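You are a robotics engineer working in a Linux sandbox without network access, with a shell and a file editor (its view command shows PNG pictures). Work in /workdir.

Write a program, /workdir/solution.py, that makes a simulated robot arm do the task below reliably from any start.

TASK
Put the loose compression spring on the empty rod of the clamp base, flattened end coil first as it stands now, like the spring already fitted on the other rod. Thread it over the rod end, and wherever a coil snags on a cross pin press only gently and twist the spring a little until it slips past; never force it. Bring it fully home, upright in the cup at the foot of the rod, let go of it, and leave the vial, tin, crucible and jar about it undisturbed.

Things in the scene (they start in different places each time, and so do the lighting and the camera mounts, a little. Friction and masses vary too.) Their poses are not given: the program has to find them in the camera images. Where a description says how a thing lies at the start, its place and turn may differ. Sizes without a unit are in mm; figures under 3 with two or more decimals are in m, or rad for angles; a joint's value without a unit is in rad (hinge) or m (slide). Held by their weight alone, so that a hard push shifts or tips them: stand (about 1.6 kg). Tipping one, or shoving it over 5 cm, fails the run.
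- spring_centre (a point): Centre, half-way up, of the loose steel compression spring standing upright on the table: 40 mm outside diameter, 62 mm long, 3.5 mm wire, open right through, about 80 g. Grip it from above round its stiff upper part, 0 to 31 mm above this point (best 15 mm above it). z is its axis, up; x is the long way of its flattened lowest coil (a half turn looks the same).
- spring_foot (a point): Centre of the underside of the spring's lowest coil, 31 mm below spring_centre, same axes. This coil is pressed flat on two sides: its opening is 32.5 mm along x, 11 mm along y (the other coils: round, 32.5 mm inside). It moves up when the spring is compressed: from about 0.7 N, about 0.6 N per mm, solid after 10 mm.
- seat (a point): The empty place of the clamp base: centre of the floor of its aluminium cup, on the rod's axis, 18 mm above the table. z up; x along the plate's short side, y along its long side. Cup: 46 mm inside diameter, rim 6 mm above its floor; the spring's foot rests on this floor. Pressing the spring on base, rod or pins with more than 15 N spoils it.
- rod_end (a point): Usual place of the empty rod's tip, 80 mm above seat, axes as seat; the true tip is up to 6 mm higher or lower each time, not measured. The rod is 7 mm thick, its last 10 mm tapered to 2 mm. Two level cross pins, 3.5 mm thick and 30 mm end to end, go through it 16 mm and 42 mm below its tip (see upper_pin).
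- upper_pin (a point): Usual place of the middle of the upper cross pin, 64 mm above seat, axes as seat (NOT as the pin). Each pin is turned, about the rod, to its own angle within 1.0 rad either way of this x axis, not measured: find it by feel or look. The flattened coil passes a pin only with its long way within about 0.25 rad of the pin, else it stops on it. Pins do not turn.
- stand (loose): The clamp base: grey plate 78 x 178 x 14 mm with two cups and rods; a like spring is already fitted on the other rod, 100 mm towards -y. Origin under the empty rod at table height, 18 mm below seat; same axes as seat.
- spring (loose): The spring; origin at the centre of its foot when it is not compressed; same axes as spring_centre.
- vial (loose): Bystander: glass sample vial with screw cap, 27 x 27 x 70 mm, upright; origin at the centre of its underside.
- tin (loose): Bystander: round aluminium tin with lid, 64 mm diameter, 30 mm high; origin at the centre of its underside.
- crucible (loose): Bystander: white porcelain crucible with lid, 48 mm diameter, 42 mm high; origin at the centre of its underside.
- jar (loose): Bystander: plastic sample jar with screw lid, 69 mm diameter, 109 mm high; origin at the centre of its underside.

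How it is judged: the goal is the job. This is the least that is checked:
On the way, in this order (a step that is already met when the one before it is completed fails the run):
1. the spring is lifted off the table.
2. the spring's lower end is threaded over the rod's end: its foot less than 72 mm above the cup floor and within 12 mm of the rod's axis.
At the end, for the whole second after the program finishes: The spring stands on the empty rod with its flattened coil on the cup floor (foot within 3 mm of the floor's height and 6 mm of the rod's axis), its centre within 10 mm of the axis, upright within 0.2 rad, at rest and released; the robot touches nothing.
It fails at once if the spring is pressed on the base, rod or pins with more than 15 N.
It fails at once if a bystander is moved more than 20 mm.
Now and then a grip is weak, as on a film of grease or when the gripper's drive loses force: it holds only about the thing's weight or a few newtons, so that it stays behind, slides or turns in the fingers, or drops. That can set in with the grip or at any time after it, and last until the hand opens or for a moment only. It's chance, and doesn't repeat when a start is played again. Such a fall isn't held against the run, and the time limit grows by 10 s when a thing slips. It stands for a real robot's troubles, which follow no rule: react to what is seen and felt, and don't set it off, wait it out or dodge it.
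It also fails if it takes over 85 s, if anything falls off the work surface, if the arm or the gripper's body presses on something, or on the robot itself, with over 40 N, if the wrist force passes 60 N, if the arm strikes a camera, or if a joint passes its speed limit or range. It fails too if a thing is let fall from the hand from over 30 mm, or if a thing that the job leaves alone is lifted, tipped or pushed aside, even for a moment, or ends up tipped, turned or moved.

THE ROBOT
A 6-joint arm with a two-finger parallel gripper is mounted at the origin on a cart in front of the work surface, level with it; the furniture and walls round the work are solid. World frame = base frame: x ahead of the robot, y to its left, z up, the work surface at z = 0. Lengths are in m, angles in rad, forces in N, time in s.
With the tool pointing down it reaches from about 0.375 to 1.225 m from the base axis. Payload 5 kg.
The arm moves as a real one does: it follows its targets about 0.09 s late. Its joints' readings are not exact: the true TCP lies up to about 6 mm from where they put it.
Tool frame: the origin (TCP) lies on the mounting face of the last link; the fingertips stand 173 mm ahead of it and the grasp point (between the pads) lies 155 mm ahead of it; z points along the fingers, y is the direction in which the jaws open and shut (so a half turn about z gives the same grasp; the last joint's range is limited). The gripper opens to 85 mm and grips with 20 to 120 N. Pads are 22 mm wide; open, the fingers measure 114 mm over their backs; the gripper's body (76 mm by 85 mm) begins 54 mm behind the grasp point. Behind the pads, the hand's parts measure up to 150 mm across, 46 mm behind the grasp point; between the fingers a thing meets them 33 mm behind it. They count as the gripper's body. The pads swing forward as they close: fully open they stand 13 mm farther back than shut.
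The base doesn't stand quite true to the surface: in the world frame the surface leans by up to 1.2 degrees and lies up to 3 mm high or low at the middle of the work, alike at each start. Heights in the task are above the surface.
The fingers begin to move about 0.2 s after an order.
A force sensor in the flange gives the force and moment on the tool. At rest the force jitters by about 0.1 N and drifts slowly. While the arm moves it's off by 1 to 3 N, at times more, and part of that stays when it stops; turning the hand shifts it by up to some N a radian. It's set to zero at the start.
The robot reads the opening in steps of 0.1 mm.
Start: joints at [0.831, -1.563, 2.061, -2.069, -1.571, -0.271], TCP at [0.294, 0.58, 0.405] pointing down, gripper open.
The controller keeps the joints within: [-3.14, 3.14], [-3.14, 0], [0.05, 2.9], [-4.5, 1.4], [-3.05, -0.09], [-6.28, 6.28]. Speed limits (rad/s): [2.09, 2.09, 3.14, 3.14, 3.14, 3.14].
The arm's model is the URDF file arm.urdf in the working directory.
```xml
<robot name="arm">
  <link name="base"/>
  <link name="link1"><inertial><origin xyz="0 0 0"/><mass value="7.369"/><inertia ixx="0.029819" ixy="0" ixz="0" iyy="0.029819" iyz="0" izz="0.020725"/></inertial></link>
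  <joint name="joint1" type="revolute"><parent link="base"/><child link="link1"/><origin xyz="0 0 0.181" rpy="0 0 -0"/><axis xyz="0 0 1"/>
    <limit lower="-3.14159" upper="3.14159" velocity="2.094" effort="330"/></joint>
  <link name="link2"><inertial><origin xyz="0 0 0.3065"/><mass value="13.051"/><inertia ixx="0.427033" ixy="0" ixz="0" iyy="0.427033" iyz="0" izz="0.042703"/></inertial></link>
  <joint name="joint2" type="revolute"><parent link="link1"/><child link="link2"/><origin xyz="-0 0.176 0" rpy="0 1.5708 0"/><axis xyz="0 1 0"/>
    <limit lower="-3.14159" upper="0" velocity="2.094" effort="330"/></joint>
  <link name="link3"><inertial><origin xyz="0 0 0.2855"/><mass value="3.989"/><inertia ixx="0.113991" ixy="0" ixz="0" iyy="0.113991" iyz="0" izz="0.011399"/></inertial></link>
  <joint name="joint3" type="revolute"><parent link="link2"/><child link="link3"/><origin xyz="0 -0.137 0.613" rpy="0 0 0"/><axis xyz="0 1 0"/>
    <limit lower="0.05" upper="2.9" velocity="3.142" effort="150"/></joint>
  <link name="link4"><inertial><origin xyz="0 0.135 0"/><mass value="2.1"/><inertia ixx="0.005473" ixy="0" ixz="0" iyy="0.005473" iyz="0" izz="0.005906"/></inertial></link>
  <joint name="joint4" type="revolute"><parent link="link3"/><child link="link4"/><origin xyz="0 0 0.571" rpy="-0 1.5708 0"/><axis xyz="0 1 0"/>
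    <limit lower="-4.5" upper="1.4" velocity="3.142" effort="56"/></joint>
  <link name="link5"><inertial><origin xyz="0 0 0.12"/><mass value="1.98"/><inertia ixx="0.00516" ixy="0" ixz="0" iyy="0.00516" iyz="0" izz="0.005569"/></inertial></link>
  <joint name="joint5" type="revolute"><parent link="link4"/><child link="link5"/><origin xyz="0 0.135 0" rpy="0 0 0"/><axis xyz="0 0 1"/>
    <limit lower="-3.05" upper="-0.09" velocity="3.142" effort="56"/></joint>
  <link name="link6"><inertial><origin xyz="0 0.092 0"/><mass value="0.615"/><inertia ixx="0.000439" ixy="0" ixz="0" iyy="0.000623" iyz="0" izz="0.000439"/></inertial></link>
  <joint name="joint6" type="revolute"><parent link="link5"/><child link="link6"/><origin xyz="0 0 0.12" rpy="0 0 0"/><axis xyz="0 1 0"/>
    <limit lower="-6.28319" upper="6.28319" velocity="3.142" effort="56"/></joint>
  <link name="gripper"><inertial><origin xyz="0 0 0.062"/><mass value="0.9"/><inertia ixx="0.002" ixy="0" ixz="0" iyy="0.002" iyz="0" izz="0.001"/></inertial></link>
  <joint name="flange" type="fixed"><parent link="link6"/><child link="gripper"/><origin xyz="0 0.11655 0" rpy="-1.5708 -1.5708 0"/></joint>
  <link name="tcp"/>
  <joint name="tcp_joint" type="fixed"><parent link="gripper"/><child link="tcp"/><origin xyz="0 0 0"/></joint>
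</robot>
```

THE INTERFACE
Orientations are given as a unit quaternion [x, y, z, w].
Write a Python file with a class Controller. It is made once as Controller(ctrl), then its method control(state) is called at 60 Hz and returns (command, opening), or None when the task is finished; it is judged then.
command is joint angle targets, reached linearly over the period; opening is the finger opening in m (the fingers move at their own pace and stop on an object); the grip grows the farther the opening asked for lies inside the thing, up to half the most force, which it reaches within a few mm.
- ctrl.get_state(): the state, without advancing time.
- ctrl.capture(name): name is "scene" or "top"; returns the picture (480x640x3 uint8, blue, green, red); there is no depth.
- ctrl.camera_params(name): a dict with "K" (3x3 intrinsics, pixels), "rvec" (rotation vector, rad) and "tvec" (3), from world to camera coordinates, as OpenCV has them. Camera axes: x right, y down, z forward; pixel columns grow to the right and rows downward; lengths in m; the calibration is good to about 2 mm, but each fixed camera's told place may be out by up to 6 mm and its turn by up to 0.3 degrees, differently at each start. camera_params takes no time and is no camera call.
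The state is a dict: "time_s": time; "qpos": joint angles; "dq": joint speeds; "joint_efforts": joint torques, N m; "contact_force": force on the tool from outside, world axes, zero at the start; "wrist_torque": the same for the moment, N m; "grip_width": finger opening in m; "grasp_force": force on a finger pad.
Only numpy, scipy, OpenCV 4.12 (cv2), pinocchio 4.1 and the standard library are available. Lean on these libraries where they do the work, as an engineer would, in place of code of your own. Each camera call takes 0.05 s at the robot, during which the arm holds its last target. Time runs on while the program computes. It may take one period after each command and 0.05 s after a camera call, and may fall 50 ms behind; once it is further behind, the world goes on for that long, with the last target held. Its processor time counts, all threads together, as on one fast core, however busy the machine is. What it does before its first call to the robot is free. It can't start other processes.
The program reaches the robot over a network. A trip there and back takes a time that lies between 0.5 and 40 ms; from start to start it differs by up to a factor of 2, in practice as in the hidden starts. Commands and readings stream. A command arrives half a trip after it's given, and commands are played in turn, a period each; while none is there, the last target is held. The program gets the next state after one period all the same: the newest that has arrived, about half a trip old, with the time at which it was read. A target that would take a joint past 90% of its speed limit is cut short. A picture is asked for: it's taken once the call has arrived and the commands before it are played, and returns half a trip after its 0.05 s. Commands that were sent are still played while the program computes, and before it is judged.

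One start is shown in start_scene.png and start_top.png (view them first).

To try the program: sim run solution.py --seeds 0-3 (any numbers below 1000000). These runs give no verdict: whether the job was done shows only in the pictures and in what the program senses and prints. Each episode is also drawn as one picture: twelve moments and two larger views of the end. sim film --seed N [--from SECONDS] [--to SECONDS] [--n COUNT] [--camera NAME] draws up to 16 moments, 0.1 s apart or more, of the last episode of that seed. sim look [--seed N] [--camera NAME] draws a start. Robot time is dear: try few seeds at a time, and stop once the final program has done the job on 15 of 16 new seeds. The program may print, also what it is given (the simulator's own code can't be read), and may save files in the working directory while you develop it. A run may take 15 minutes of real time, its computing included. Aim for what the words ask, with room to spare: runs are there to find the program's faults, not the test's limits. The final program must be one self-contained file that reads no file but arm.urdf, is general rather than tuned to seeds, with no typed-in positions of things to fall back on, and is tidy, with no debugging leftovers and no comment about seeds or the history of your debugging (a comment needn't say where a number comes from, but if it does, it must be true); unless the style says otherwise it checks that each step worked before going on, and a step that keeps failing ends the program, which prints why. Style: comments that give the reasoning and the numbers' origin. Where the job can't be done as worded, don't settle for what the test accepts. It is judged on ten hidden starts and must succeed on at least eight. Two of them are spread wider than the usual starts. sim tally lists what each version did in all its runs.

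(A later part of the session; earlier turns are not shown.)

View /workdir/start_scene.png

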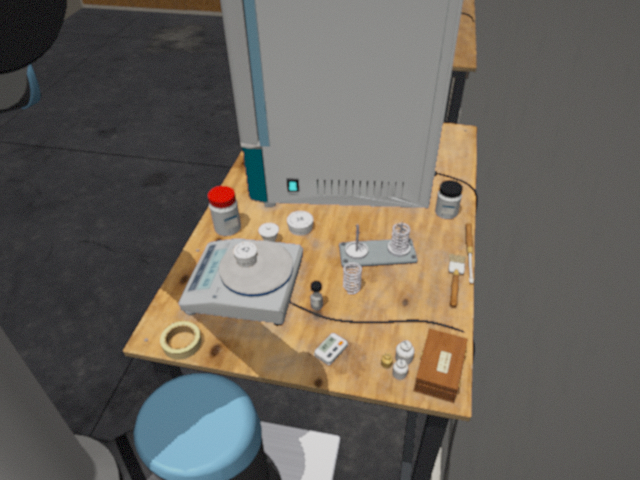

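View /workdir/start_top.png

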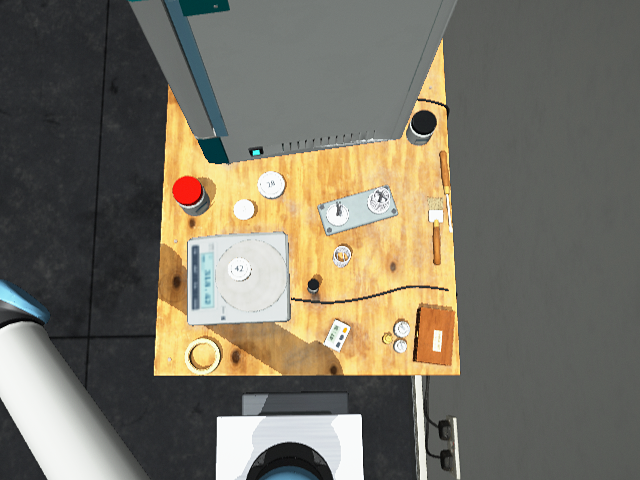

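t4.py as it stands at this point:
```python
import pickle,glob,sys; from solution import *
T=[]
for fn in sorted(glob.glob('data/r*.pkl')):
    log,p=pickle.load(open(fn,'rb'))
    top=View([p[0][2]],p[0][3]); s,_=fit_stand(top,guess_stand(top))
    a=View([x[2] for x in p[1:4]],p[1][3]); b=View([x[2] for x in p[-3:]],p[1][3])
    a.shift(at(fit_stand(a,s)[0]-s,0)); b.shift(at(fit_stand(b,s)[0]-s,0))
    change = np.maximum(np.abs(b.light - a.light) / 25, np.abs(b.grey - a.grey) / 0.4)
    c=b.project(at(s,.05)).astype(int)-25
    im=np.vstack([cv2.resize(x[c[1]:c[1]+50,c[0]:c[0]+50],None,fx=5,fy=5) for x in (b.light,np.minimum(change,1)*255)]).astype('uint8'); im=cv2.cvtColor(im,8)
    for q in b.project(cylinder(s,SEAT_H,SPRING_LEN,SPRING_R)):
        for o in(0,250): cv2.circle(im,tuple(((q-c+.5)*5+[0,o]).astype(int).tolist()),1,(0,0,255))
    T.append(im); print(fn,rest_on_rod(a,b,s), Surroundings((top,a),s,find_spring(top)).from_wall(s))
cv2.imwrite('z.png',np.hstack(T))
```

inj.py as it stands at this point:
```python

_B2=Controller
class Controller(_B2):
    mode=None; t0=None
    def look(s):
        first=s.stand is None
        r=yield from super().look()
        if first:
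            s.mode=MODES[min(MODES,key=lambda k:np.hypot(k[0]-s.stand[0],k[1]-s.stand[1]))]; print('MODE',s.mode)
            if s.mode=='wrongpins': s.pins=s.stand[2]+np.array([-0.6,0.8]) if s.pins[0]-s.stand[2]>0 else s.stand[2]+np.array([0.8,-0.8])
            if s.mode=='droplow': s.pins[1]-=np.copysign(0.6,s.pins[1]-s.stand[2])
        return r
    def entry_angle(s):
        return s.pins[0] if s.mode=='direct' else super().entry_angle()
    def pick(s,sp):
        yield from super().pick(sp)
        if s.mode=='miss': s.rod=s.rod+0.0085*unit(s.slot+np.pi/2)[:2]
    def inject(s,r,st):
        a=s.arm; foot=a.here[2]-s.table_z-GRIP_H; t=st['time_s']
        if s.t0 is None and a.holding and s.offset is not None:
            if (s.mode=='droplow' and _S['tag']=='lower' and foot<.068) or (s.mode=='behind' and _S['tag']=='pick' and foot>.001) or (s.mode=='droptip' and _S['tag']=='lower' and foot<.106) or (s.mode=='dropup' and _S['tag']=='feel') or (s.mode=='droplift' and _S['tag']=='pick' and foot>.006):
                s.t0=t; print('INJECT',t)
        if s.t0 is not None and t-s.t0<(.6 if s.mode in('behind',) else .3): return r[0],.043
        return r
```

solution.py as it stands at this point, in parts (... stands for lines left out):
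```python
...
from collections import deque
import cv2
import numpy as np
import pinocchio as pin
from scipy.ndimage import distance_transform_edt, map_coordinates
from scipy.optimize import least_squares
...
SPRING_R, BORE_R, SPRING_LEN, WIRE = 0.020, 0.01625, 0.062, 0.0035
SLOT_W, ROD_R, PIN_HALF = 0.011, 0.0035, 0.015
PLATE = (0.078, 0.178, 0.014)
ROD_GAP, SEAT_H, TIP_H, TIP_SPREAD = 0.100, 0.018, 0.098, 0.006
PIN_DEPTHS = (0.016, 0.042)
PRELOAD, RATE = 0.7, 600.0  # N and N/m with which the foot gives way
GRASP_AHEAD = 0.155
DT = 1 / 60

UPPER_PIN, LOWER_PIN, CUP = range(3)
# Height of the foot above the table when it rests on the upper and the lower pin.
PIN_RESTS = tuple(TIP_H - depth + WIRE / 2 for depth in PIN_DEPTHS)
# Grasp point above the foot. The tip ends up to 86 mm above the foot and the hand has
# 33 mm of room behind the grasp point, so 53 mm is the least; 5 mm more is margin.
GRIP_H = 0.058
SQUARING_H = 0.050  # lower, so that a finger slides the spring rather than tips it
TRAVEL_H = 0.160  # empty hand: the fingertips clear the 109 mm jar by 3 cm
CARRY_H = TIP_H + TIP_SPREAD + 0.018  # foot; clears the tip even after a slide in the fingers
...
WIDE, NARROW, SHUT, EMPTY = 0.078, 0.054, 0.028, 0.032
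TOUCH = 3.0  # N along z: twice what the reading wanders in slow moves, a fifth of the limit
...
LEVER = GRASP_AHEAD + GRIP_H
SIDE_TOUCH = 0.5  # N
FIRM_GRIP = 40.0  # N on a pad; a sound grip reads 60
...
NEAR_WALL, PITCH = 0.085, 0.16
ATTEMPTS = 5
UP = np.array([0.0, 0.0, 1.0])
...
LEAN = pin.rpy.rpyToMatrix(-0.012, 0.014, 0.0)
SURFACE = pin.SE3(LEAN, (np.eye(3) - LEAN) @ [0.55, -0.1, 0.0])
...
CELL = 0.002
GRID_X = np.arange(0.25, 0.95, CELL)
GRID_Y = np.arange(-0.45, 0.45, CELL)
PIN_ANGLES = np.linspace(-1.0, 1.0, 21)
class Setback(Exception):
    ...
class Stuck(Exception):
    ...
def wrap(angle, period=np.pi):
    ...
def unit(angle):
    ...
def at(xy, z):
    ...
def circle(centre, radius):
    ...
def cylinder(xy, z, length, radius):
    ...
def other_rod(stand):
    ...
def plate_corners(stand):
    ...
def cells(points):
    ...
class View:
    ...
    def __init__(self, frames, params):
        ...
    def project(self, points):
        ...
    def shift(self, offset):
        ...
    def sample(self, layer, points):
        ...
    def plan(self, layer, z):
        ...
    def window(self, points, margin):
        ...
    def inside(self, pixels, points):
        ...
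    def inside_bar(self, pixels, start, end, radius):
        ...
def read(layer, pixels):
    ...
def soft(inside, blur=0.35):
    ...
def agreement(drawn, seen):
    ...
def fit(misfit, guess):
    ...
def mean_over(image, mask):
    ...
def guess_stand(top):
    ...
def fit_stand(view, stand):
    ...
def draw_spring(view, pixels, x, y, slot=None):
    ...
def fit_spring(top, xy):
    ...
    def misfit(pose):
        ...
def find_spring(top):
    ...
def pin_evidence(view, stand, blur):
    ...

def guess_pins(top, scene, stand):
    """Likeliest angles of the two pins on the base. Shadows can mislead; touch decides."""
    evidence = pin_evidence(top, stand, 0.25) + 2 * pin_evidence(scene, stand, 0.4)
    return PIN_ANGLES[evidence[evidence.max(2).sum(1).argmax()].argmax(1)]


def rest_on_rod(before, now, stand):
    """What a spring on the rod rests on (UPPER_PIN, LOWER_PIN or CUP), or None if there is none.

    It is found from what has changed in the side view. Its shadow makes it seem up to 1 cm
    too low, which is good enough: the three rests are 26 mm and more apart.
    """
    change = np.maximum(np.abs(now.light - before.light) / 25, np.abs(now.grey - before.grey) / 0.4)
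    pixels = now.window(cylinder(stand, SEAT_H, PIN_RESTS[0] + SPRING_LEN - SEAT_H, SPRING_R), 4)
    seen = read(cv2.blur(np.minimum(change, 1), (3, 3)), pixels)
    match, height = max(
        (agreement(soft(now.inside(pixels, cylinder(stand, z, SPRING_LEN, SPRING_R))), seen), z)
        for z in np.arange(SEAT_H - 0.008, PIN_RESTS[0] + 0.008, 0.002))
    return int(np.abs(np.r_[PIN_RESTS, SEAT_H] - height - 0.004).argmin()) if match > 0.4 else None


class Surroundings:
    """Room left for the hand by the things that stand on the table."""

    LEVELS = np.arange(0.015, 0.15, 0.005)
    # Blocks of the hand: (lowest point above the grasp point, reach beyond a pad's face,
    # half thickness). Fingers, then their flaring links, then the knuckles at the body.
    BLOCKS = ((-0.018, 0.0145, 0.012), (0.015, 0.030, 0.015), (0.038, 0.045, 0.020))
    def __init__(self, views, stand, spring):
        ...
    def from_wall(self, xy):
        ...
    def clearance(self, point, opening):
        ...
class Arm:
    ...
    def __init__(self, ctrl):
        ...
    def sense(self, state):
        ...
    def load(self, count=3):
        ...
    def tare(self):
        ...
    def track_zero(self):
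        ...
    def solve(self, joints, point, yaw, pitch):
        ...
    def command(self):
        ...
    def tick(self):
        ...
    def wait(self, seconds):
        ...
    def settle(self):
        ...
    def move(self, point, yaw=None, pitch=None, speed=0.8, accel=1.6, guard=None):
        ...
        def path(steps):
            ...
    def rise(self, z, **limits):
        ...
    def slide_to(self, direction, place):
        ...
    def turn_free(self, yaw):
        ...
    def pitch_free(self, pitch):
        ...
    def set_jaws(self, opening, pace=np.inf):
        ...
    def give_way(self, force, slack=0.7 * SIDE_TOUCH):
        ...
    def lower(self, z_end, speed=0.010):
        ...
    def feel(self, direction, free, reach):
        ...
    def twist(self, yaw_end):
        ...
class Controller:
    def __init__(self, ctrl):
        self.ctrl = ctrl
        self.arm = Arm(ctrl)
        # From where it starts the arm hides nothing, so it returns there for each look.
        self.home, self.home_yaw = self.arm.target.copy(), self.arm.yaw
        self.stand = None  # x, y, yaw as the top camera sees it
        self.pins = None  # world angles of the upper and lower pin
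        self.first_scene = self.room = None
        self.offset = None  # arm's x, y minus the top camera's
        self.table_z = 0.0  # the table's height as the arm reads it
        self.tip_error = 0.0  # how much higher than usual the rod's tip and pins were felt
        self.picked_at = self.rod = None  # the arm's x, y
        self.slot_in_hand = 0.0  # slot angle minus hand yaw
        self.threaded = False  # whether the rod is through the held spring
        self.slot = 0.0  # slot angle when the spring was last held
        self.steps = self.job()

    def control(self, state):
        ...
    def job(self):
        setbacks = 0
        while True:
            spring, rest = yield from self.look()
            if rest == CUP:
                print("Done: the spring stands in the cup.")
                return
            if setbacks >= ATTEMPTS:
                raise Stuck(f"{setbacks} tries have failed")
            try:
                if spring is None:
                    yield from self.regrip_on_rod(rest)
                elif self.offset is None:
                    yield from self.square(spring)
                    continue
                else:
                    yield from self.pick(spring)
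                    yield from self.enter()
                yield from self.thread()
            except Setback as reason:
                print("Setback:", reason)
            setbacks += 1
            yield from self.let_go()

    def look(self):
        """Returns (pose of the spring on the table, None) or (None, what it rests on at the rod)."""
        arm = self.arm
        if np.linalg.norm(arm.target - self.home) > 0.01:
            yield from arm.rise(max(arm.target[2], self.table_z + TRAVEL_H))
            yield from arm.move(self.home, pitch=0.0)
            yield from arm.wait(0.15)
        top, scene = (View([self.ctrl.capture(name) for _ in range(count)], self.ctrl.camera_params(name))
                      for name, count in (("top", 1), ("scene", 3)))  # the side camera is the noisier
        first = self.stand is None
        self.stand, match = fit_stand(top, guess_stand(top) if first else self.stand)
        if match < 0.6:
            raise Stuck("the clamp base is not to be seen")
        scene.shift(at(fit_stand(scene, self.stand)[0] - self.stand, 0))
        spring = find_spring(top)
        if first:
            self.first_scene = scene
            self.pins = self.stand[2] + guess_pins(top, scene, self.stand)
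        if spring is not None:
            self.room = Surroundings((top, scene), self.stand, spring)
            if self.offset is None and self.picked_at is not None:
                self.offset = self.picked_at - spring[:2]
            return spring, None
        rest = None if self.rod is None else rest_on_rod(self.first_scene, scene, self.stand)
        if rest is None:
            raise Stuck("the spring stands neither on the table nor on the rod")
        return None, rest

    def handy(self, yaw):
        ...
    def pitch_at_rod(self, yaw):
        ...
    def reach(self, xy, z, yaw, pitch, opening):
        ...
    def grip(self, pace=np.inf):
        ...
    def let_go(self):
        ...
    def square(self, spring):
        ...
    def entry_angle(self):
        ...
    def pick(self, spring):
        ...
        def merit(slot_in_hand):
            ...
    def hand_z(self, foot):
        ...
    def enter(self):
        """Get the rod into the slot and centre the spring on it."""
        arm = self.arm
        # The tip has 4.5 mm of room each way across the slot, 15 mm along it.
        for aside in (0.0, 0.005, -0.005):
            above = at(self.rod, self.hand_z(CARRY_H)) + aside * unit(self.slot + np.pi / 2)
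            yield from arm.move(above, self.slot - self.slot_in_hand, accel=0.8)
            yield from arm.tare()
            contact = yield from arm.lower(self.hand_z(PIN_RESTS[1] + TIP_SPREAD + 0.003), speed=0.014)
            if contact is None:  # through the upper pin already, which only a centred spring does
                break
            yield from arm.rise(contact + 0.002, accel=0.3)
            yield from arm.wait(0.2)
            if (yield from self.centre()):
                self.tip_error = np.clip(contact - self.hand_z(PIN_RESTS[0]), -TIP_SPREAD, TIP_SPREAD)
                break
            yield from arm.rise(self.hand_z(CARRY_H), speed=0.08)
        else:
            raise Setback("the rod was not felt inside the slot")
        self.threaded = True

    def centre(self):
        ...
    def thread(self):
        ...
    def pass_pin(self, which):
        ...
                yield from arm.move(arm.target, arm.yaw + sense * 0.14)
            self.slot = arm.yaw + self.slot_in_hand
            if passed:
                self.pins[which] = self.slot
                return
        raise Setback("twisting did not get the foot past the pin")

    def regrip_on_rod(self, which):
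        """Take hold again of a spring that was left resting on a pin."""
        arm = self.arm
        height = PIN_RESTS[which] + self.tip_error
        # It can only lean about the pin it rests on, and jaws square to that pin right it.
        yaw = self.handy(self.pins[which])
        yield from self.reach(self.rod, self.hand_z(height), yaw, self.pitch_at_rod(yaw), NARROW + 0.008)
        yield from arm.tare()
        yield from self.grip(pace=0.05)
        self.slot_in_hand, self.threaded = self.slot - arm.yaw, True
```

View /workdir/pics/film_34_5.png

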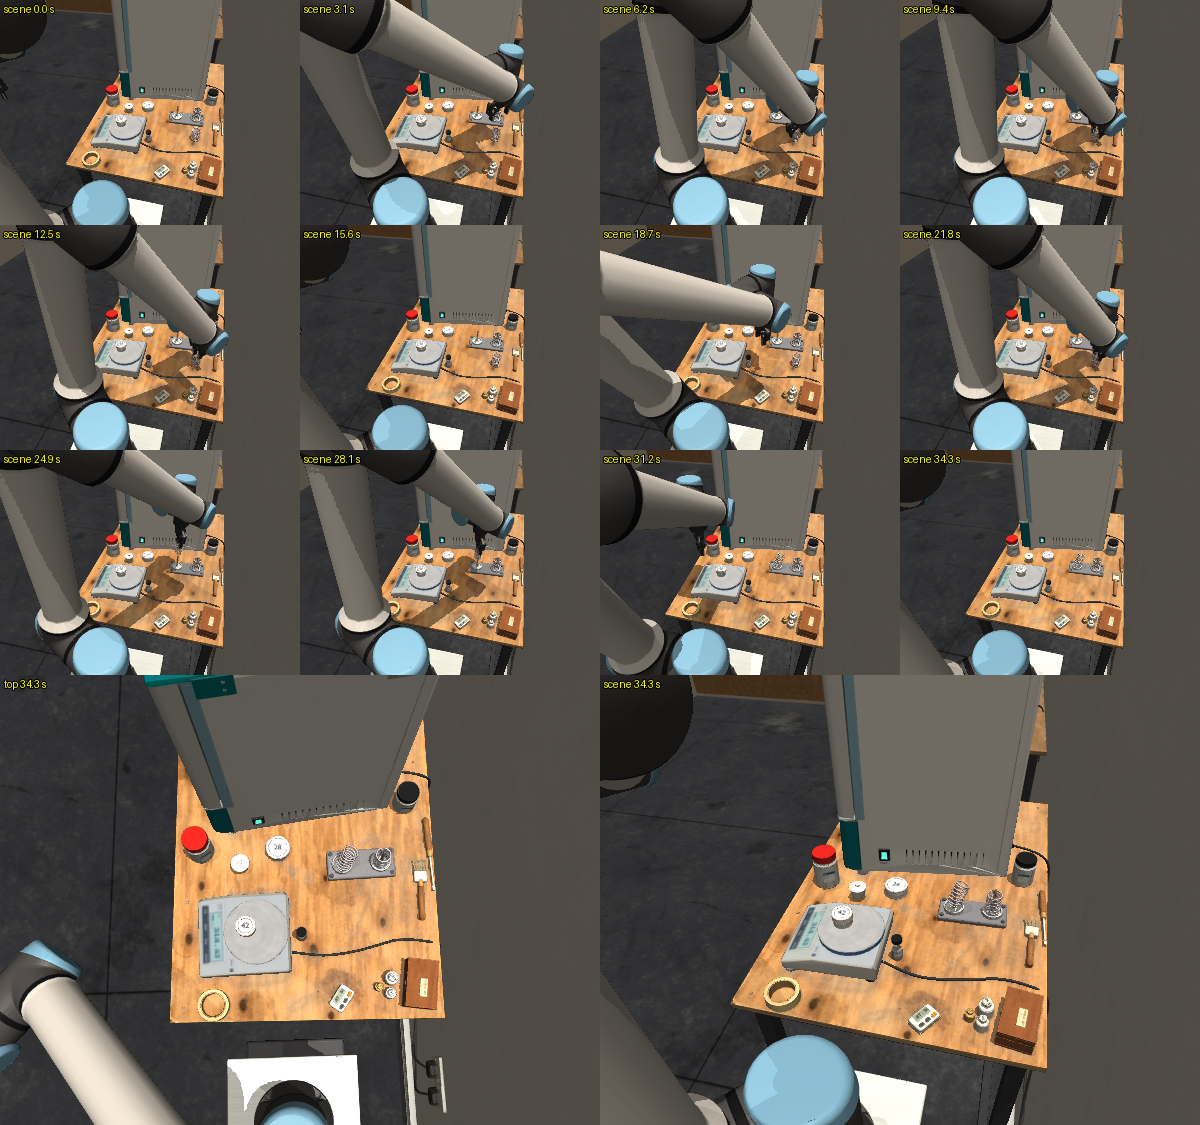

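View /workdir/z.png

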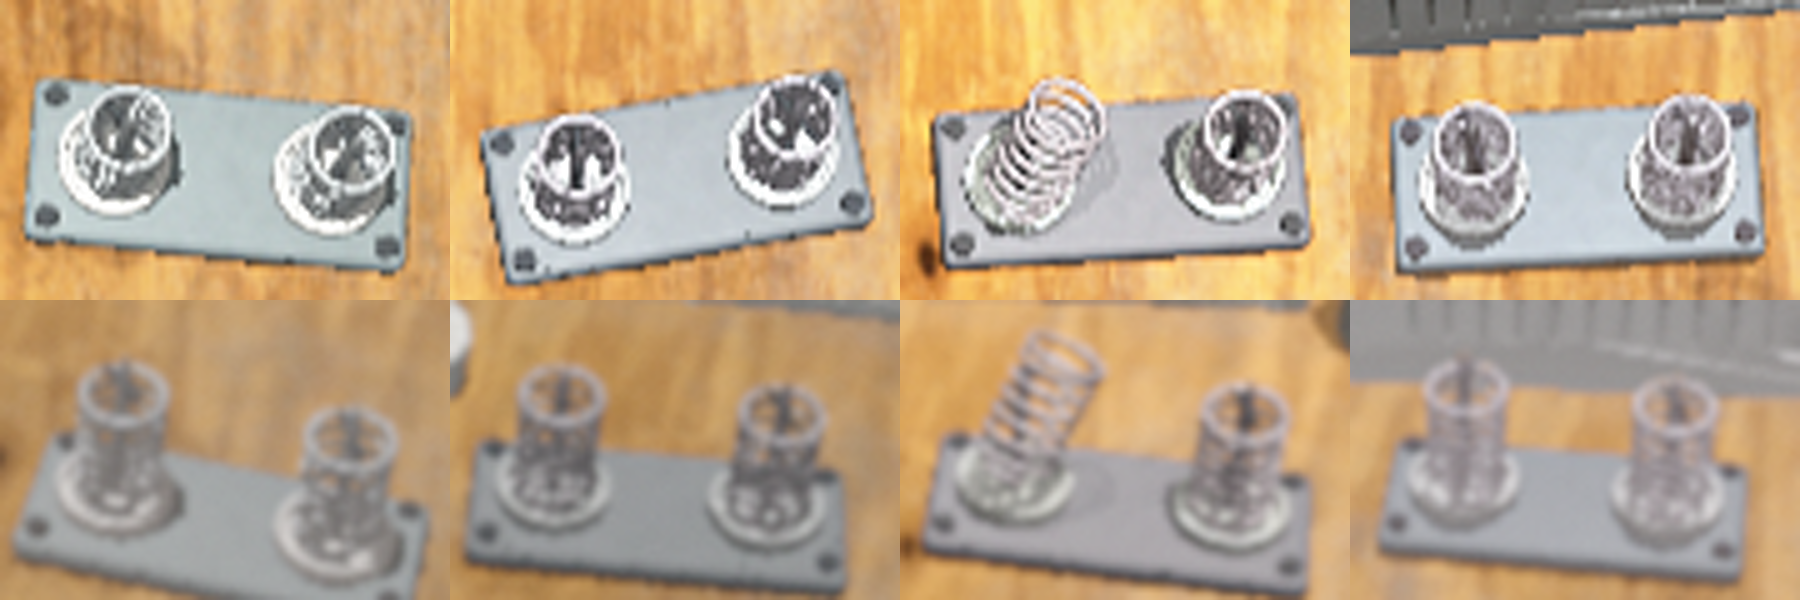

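```bash
cd /workdir; python3 - <<'E'
s=open('solution.py').read()
def rep(a,b):
    global s
    assert s.count(a)==1,a
    s=s.replace(a,b)
a=s.index("def rest_on_rod"); b=s.index("class Surroundings")
s=s[:a]+'''def head_on_rod(before, now, stand):
    """Centre of the top coil of a spring that is on the rod, or None if there is none.

    `before` and `now` are (top, scene) views with the rod empty and at present. A spring that
    has slipped from the hand can hang on a pin, leaning, so height and lean are both searched.
    """
    (top_0, scene_0), (top, scene) = before, now
    # From above, the top coil is a thin bright ring that was not there before.
    disc = cv2.getStructuringElement(cv2.MORPH_ELLIPSE, (5, 5))
    shine_0, shine = (cv2.morphologyEx(v.light, cv2.MORPH_TOPHAT, disc) for v in (top_0, top))
    shine = np.clip((shine - shine_0) / 40, 0, 1)
    # From the side, the spring is what has changed. Its shadow must not count: on wood
    # only greyness is compared, and the plate, where that can't be done, is left out.
    change = np.maximum(np.abs(scene.grey - scene_0.grey) / 0.4,
                        (scene_0.grey > 0.7) * np.abs(scene.light - scene_0.light) / 20)
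    pixels = scene.window(cylinder(stand, SEAT_H, PIN_RESTS[0] + SPRING_LEN - SEAT_H, 2.5 * SPRING_R), 2)
    pixels = pixels[scene.inside(pixels, plate_corners(stand)) < -1]
    seen = read(cv2.morphologyEx(np.minimum(change, 1), cv2.MORPH_CLOSE, disc), pixels)

    def coils(head):
        # The rod holds the foot near its axis.
        aside = head - at(stand, head[2])
        axis = (aside + np.sqrt(max(SPRING_LEN ** 2 - aside @ aside, 1e-4)) * UP) / SPRING_LEN
        ring = circle(np.zeros(3), 1.0) @ pin.Quaternion.FromTwoVectors(UP, axis).matrix().T
        return ring, head - SPRING_LEN * axis

    def ring_match(head):
        return top.sample(shine, head + (SPRING_R - WIRE / 2) * coils(head)[0]).mean()

    def side_match(head):
        ring, foot = coils(head)
        return agreement(soft(scene.inside(pixels, np.r_[head + SPRING_R * ring, foot + SPRING_R * ring])), seen)

    # At each height the ring gives the head's place; the side view then picks the height.
    ring = circle(np.zeros(3), SPRING_R - WIRE / 2)
    asides = np.mgrid[-0.036:0.0361:0.0015, -0.036:0.0361:0.0015, 0:1].reshape(3, -1).T
    found = []
    for z in np.arange(SEAT_H - 0.008, PIN_RESTS[0] + 0.008, 0.002) + SPRING_LEN - WIRE / 2:
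        heads = at(stand, z) + asides
        scores = top.sample(shine, (heads[:, None] + ring).reshape(-1, 3)).reshape(len(heads), -1).mean(1)
        for _ in range(3):  # the lower coils of a leaning spring shine as well
            head = heads[scores.argmax()]
            found.append((side_match(head), ring_match(head), head))
            scores[np.linalg.norm(heads - head, axis=1) < 0.006] = 0
    side, _, head = max(found, key=lambda f: f[0] + 0.5 * f[1])
    return head if side > 0.5 else None


'''+s[b:]
open('solution.py','w').write(s)
open('s_tmp.py','w').write(s.replace("    return head if side","    print(round(side,2),round(_,2),end=' ')\n    return head if side"))
E
cat > t4.py <<'E'
import pickle,glob,sys,time; from s_tmp import *
T=[]
for fn in sorted(glob.glob('data/r*.pkl')):
    log,p=pickle.load(open(fn,'rb'))
    t0=View([p[0][2]],p[0][3]); s,_=fit_stand(t0,guess_stand(t0)); t1=View([p[-4][2]],p[0][3])
    a=View([x[2] for x in p[1:4]],p[1][3]); b=View([x[2] for x in p[-3:]],p[1][3])
    s,_=fit_stand(t1,s); b.shift(at(fit_stand(b,s)[0]-s,0)); t=time.process_time()
    h=head_on_rod((t0,a),(t1,b),s); print(fn,None if h is None else ((h-at(s,0))*1e3).round(1),round(time.process_time()-t,2))
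    if len(p)>8 and len(T)<3:
        T.append(1); print(' empty:',head_on_rod((t0,a),(View([p[4][2]],p[0][3]),View([x[2] for x in p[5:8]],p[1][3])),s))
E
OMP_NUM_THREADS=1 python3 t4.py
```

```text
0.89 0.84 data/r126525280.pkl [ 0.   3.  80.2] 0.44
0.29 0.05  empty: None
0.93 0.83 data/r131549121.pkl [ 1.5 -3.  72.2] 0.46
0.29 0.03  empty: None
0.89 0.85 data/r133409429.pkl [-3.   1.5 84.2] 0.45
0.29 0.01  empty: None
0.96 0.86 data/r133780097.pkl [ 0.   0.  78.2] 0.58
0.93 0.85 data/r138214585.pkl [ 1.5  1.5 78.2] 0.36
0.89 0.84 data/r154278281.pkl [-3.   1.5 80.2] 0.39
0.98 0.83 data/r160959245.pkl [ 1.5  0.  76.2] 0.57
0.96 0.84 data/r360162040.pkl [ 0.   0.  76.2] 0.56
0.95 0.89 data/r368227340.pkl [ 0.   0.  80.2] 0.56
0.96 0.83 data/r379031543.pkl [ 1.5  0.  74.2] 0.36
0.96 0.89 data/r400455568.pkl [ 0.  -1.5 74.2] 0.34
0.94 0.89 data/r693808530.pkl [ 0.   0.  80.2] 0.39
0.9 0.71 data/r695203962.pkl [ -1.5 -10.5  92.2] 0.43
0.88 0.76 data/r707977149.pkl [ 0.   1.5 78.2] 0.53
0.97 0.71 data/r731742659.pkl [-3.  -1.5 80.2] 0.58
0.97 0.81 data/r732102100.pkl [ 1.5  0.  76.2] 0.58
0.97 0.82 data/r737863712.pkl [ 0.   1.5 78.2] 0.43
0.91 0.86 data/r738486764.pkl [-3.   0.  80.2] 0.39
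0.97 0.84 data/r756799129.pkl [ 0.   0.  78.2] 0.34
```

```bash
cd /workdir; python3 - <<'E'
s=open('solution.py').read()
def rep(a,b):
    global s
    assert s.count(a)==1,a
    s=s.replace(a,b)
rep('''        # The rod holds the foot near its axis.
        aside = head - at(stand, head[2])
        axis = (aside + np.sqrt(max(SPRING_LEN ** 2 - aside @ aside, 1e-4)) * UP) / SPRING_LEN
''','''        # Rod and pins hold the lower part of the spring near their axis.
        axis = head - at(stand, head[2] - 0.65 * SPRING_LEN)
        axis /= np.linalg.norm(axis)
''')
rep("UPPER_PIN, LOWER_PIN, CUP = range(3)","UPPER_PIN, LOWER_PIN = 0, 1")
rep('''            spring, rest = yield from self.look()
            if rest == CUP:''','''            spring, head = yield from self.look()
            if spring is None and self.is_seated(head):''')
rep("self.regrip_on_rod(rest)","self.regrip_on_rod(head)")
rep("(None, what it rests on at the rod)","(None, its top coil's centre on the rod)")
rep('''        rest = None if self.rod is None else rest_on_rod(self.first_scene, scene, self.stand)
        if rest is None:''','''        head = None if first else head_on_rod(self.first_views, (top, scene), self.stand)
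        if head is None:''')
rep('''        return None, rest
''','''        return None, head

    def is_seated(self, head):
        """A seated spring's head is seen within about 6 mm in height and 4 mm sideways."""
        return head[2] < SEAT_H + SPRING_LEN + 0.010 and np.linalg.norm(head[:2] - self.stand[:2]) < 0.007
''')
rep("self.first_scene = self.room","self.first_views = self.room")
rep("self.first_scene = scene","self.first_views = top, scene")
rep('''        self.tip_error = 0.0  # how much higher than usual the rod's tip and pins were felt
''','')
rep('''                self.tip_error = np.clip(contact - self.hand_z(PIN_RESTS[0]), -TIP_SPREAD, TIP_SPREAD)
''','')
a=s.index("    def regrip_on_rod")
s=s[:a]+'''    def regrip_on_rod(self, head):
        """Take hold again of a spring that hangs on the rod, and stand it upright."""
        arm = self.arm
        if self.rod is None:
            raise Stuck("the spring is not where it was put down")
        # Straddle the head with the jaws in line with its lean. Going back to the rod's axis
        # with them open, one finger rights it; shutting them off the axis would drag the base.
        aside = head[:2] - self.stand[:2]
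        leaning = np.linalg.norm(aside) > 0.004
        yaw = self.handy(np.arctan2(aside[1], aside[0]) + np.pi / 2 if leaning else self.stand[2])
        z = self.hand_z(head[2] - SPRING_LEN)
        yield from self.reach(self.rod + aside, z, yaw, self.pitch_at_rod(yaw), NARROW + 0.012)
        yield from arm.tare()
        yield from arm.move(at(self.rod, z), speed=0.03)
        yield from self.grip(pace=0.05)
        self.slot_in_hand, self.threaded = self.slot - arm.yaw, True
'''
open('solution.py','w').write(s)
open('s_tmp.py','w').write(s.replace("    return head if side","    print(round(side,2),round(_,2),end=' ')\n    return head if side"))
E
OMP_NUM_THREADS=1 python3 t4.py
sed -i "s/(.6 if s.mode in('behind',) else .3)/(.6 if s.mode in('behind','droplow') else .3)/" inj.py
(cat solution.py wrap.py; echo "MODES={(.573,-.161):'droplow',(.636,-.144):'droptip',(.630,-.146):'dropup',(.699,-.148):'dropup'}"; cat inj.py) > dbg.py; time sim run dbg.py --seeds 0,1,5,10
```

```text
0.88 0.83 data/r126525280.pkl [ 0.   3.  80.2] 0.45
0.29 0.05  empty: None
0.94 0.82 data/r131549121.pkl [ 1.5 -3.  72.2] 0.45
0.29 0.03  empty: None
0.88 0.86 data/r133409429.pkl [-1.5  0.  80.2] 0.47
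0.3 0.02  empty: None
0.96 0.86 data/r133780097.pkl [ 0.   0.  78.2] 0.42
0.94 0.86 data/r138214585.pkl [ 1.5  1.5 78.2] 0.46
0.9 0.83 data/r154278281.pkl [-3.   1.5 80.2] 0.46
0.98 0.84 data/r160959245.pkl [ 1.5  0.  76.2] 0.4
0.96 0.84 data/r360162040.pkl [ 0.   0.  76.2] 0.41
0.95 0.89 data/r368227340.pkl [ 0.   0.  80.2] 0.43
0.97 0.81 data/r379031543.pkl [ 0.   0.  78.2] 0.42
0.96 0.9 data/r400455568.pkl [ 0.  -1.5 74.2] 0.46
0.94 0.89 data/r693808530.pkl [ 0.   0.  80.2] 0.47
0.87 0.67 data/r695203962.pkl [ -1.5 -10.5  92.2] 0.45
0.88 0.76 data/r707977149.pkl [ 0.   1.5 78.2] 0.45
0.98 0.7 data/r731742659.pkl [-3.  -1.5 80.2] 0.53
0.98 0.8 data/r732102100.pkl [ 0.   0.  78.2] 0.48
0.97 0.82 data/r737863712.pkl [ 0.   1.5 78.2] 0.54
0.91 0.85 data/r738486764.pkl [-3.   0.  80.2] 0.47
0.97 0.84 data/r756799129.pkl [ 0.   0.  78.2] 0.49
seed 0: ran (44.63 s, 1.61 s of it while the program computed)
  peaks (forces smoothed over 0.04 s; joint_speed as a share of its limit): {'wrist_N': 3.0, 'joint_speed': 0.72}
  printed:
    0.0-0.0 look (array([ 0.5601185 , -0.06942314,  0.33874273]), None) stand [ 0.5732 -0.161  -0.0941] pins [0.8 0.3] off None
    MODE droplow
    12.2-13.8 lower 0.0796 foot 21.6
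    0.0-13.8 square None table 1.1
    13.8-16.3 look (array([ 0.56337065, -0.07386198,  0.29588486]), None) stand [ 0.5732 -0.161  -0.0941] pins [ 0.8 -0.3] off [-3.3  4.4]
    16.3-23.6 pick None pitch 0.00 rel -1.57 w 36.5
    24.8-27.9 lower 0.1474 foot 88.3
    29.3-30.5 feel 0.2453 span 3.9
    28.4-33.7 centre True shift [1.2 0. ]
    33.7-34.8 lower 0.1478 foot 88.7
    34.8-35.6 twist True slot 0.61
    35.7-36.9 lower None 
    INJECT 38.45
    38.7 WEAK 21.6
    Setback: the spring slipped out of the fingers
    39.9-42.5 look (None, array([ 0.57612122, -0.1610025 ,  0.07625   ])) stand [ 0.5731 -0.161  -0.0935] pins [ 0.75 -0.3 ] off [-3.3  4.4]
    Done: the spring stands in the cup.
    data/r142802158.pkl
seed 1: ran (45.55 s, 2.98 s of it while the program computed)
  peaks (forces smoothed over 0.04 s; joint_speed as a share of its limit): {'wrist_N': 33.22, 'joint_speed': 0.72}
  printed:
    0.0-0.0 look (array([ 0.52501811, -0.0895952 ,  0.47342963]), None) stand [ 0.636 -0.144  0.329] pins [-0.1  0.6] off None
    MODE droptip
    10.5-12.2 lower 0.0798 foot 21.8
    0.0-12.2 square None table 1.3
    12.2-14.8 look (array([ 0.52021531, -0.08606224,  0.48842579]), None) stand [ 0.636 -0.144  0.329] pins [-0.1  0.6] off [ 4.8 -3.5]
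    14.8-21.1 pick None pitch 0.00 rel -1.57 w 36.5
    INJECT 23.65
    23.9 WEAK 21.5
    Setback: the spring slipped out of the fingers
    24.8-27.0 look (None, array([ 0.66202069, -0.15578171,  0.09225   ])) stand [ 0.6365 -0.1438  0.3275] pins [-0.1  0.6] off [ 4.8 -3.5]
    Setback: the hand met something on its way down
    30.9-33.5 look (None, array([ 0.65473109, -0.16032161,  0.10625   ])) stand [ 0.6367 -0.1438  0.3264] pins [-0.1  0.6] off [ 4.8 -3.5]
    Setback: the jaws closed to 28 mm, not on the spring
    40.7-43.3 look (None, array([ 0.62434595, -0.13651766,  0.07825   ])) stand [ 0.6243 -0.1395  0.39  ] pins [-0.16  0.54] off [ 4.8 -3.5]
    Done: the spring stands in the cup.
    data/r174728820.pkl
seed 5: ran (89.19 s, 2.38 s of it while the program computed)
  peaks (forces smoothed over 0.04 s; joint_speed as a share of its limit): {'wrist_N': 3.22, 'joint_speed': 0.73}
  printed:
    0.0-0.0 look (array([ 0.50717884, -0.25060699,  0.58869436]), None) stand [ 0.6304 -0.1457  0.0297] pins [-0.2 -0.2] off None
    MODE dropup
    11.4-13.0 lower 0.0807 foot 22.7
    0.0-13.0 square None table 2.2
    13.0-16.2 look (array([ 0.50387989, -0.25430826,  0.58987784]), None) stand [ 0.6304 -0.1457  0.0298] pins [-0.2 -0.2] off [3.3 3.7]
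    16.2-23.2 pick None pitch 0.00 rel -1.57 w 36.5
    24.9 WEAK 32.8
    24.6-28.7 lower 0.1356 foot 75.4
    INJECT 29.3083
    29.5 WEAK 19.5
    30.1-30.7 feel 0.3654 span 0.7
    29.3-30.8 centre False shift [0. 0.]
    32.4-36.3 lower 0.1381 foot 77.9
    36.9-37.4 feel -0.3614 span 4.0
    37.4-38.7 feel 0.3632 span 1.8
    36.9-38.7 centre False shift [0. 0.]
    40.4-44.4 lower 0.1368 foot 76.7
    44.9-45.5 feel -0.3757 span -12.5
    45.5-48.1 feel None 
    44.9-48.9 centre False shift [0. 0.]
    Setback: the rod was not felt inside the slot
    52.3-54.0 lower 0.0627 foot 2.6
    54.5-57.7 look (array([ 0.50480138, -0.25600235,  0.4433795 ]), None) stand [ 0.6304 -0.1457  0.0299] pins [-0.2 -0.2] off [3.3 3.7]
    57.7-64.1 pick None pitch 0.00 rel -1.57 w 36.5
    65.6-69.5 lower 0.1374 foot 77.2
    71.2-72.4 feel 0.3673 span 4.0
    70.0-75.3 centre True shift [-0.5  1.5]
    75.3-76.2 lower 0.1384 foot 78.2
    76.2-76.9 twist True slot 0.03
    77.0-78.3 lower None 
    78.6-83.8 lower 0.0788 foot 18.6
    75.3-83.9 thread None drift [-0.4  0.1]
    data/r286251424.pkl
    84.3-87.0 look (None, array([ 0.63040145, -0.14574601,  0.07625   ])) stand [ 0.6304 -0.1457  0.0299] pins [-0.11 -0.2 ] off [3.3 3.7]
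    Done: the spring stands in the cup.
    data/r310762649.pkl
seed 10: stopped at 85.00 s: out of time (85.0 s, 2.19 s of it while the program computed)
  peaks (forces smoothed over 0.04 s; joint_speed as a share of its limit): {'wrist_N': 16.36, 'joint_speed': 0.73}
  printed:
    0.0-0.0 look (array([ 0.54746017, -0.12349119,  0.16503915]), None) stand [ 0.6991 -0.1481 -0.0346] pins [-0.8  0.4] off None
    MODE dropup
    11.5-13.1 lower 0.0802 foot 22.2
    0.0-13.1 square None table 1.7
    13.1-15.8 look (array([ 0.54643663, -0.12489705,  0.24015849]), None) stand [ 0.6991 -0.1481 -0.0345] pins [-0.8  0.4] off [1.  1.4]
    15.8-22.8 pick None pitch -0.16 rel -0.35 w 36.5
    24.2-27.7 lower 0.1434 foot 83.6
    INJECT 28.1917
    28.4 WEAK 5.8
    Setback: the spring slipped out of the fingers
    29.3-31.7 look (None, array([ 0.70849886, -0.17359124,  0.09825   ])) stand [ 0.6995 -0.1481 -0.0358] pins [-0.8  0.4] off [1.  1.4]
    31.7-38.5 regrip_on_rod None 
    data/r280778066.pkl
seed 0 drawn, picture: /workdir/pics/film_38_0.png
seed 1 drawn, picture: /workdir/pics/film_38_1.png
seed 5 drawn, picture: /workdir/pics/film_38_5.png
seed 10 drawn, picture: /workdir/pics/film_38_10.png
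4 run

real	7m22.095s
user	0m0.056s
sys	0m0.018s
```

```bash
cd /workdir; cat > lookv.py <<'E'
import pickle,sys; from solution import *
T=[]
for fn in sys.argv[1:]:
  log,P=pickle.load(open(fn,'rb')); t0=View([P[0][2]],P[0][3]); s,_=fit_stand(t0,guess_stand(t0))
  for k in range(8,len(P),4):
    p=P[k:k+4]; R=[]
    for im,v in ((p[0][2],t0),(np.mean([x[2] for x in p[-3:]],0).astype('uint8'),View([p[-1][2]],p[1][3]))):
        c=v.project(at(s,.07)).astype(int)-[30,30]
        R.append(cv2.resize(im[c[1]:c[1]+60,c[0]:c[0]+60],None,fx=6,fy=6,interpolation=cv2.INTER_CUBIC))
    T.append(np.vstack(R))
cv2.imwrite('z.png',np.hstack(T))
E
python3 lookv.py data/r174728820.pkl data/r280778066.pkl data/r695203962.pkl; python3 plot.py data/r280778066.pkl 31 50 z2.png; python3 plot.py data/r174728820.pkl 27 42 z3.png
```

View /workdir/z.png

View /workdir/z2.png

View /workdir/z3.png

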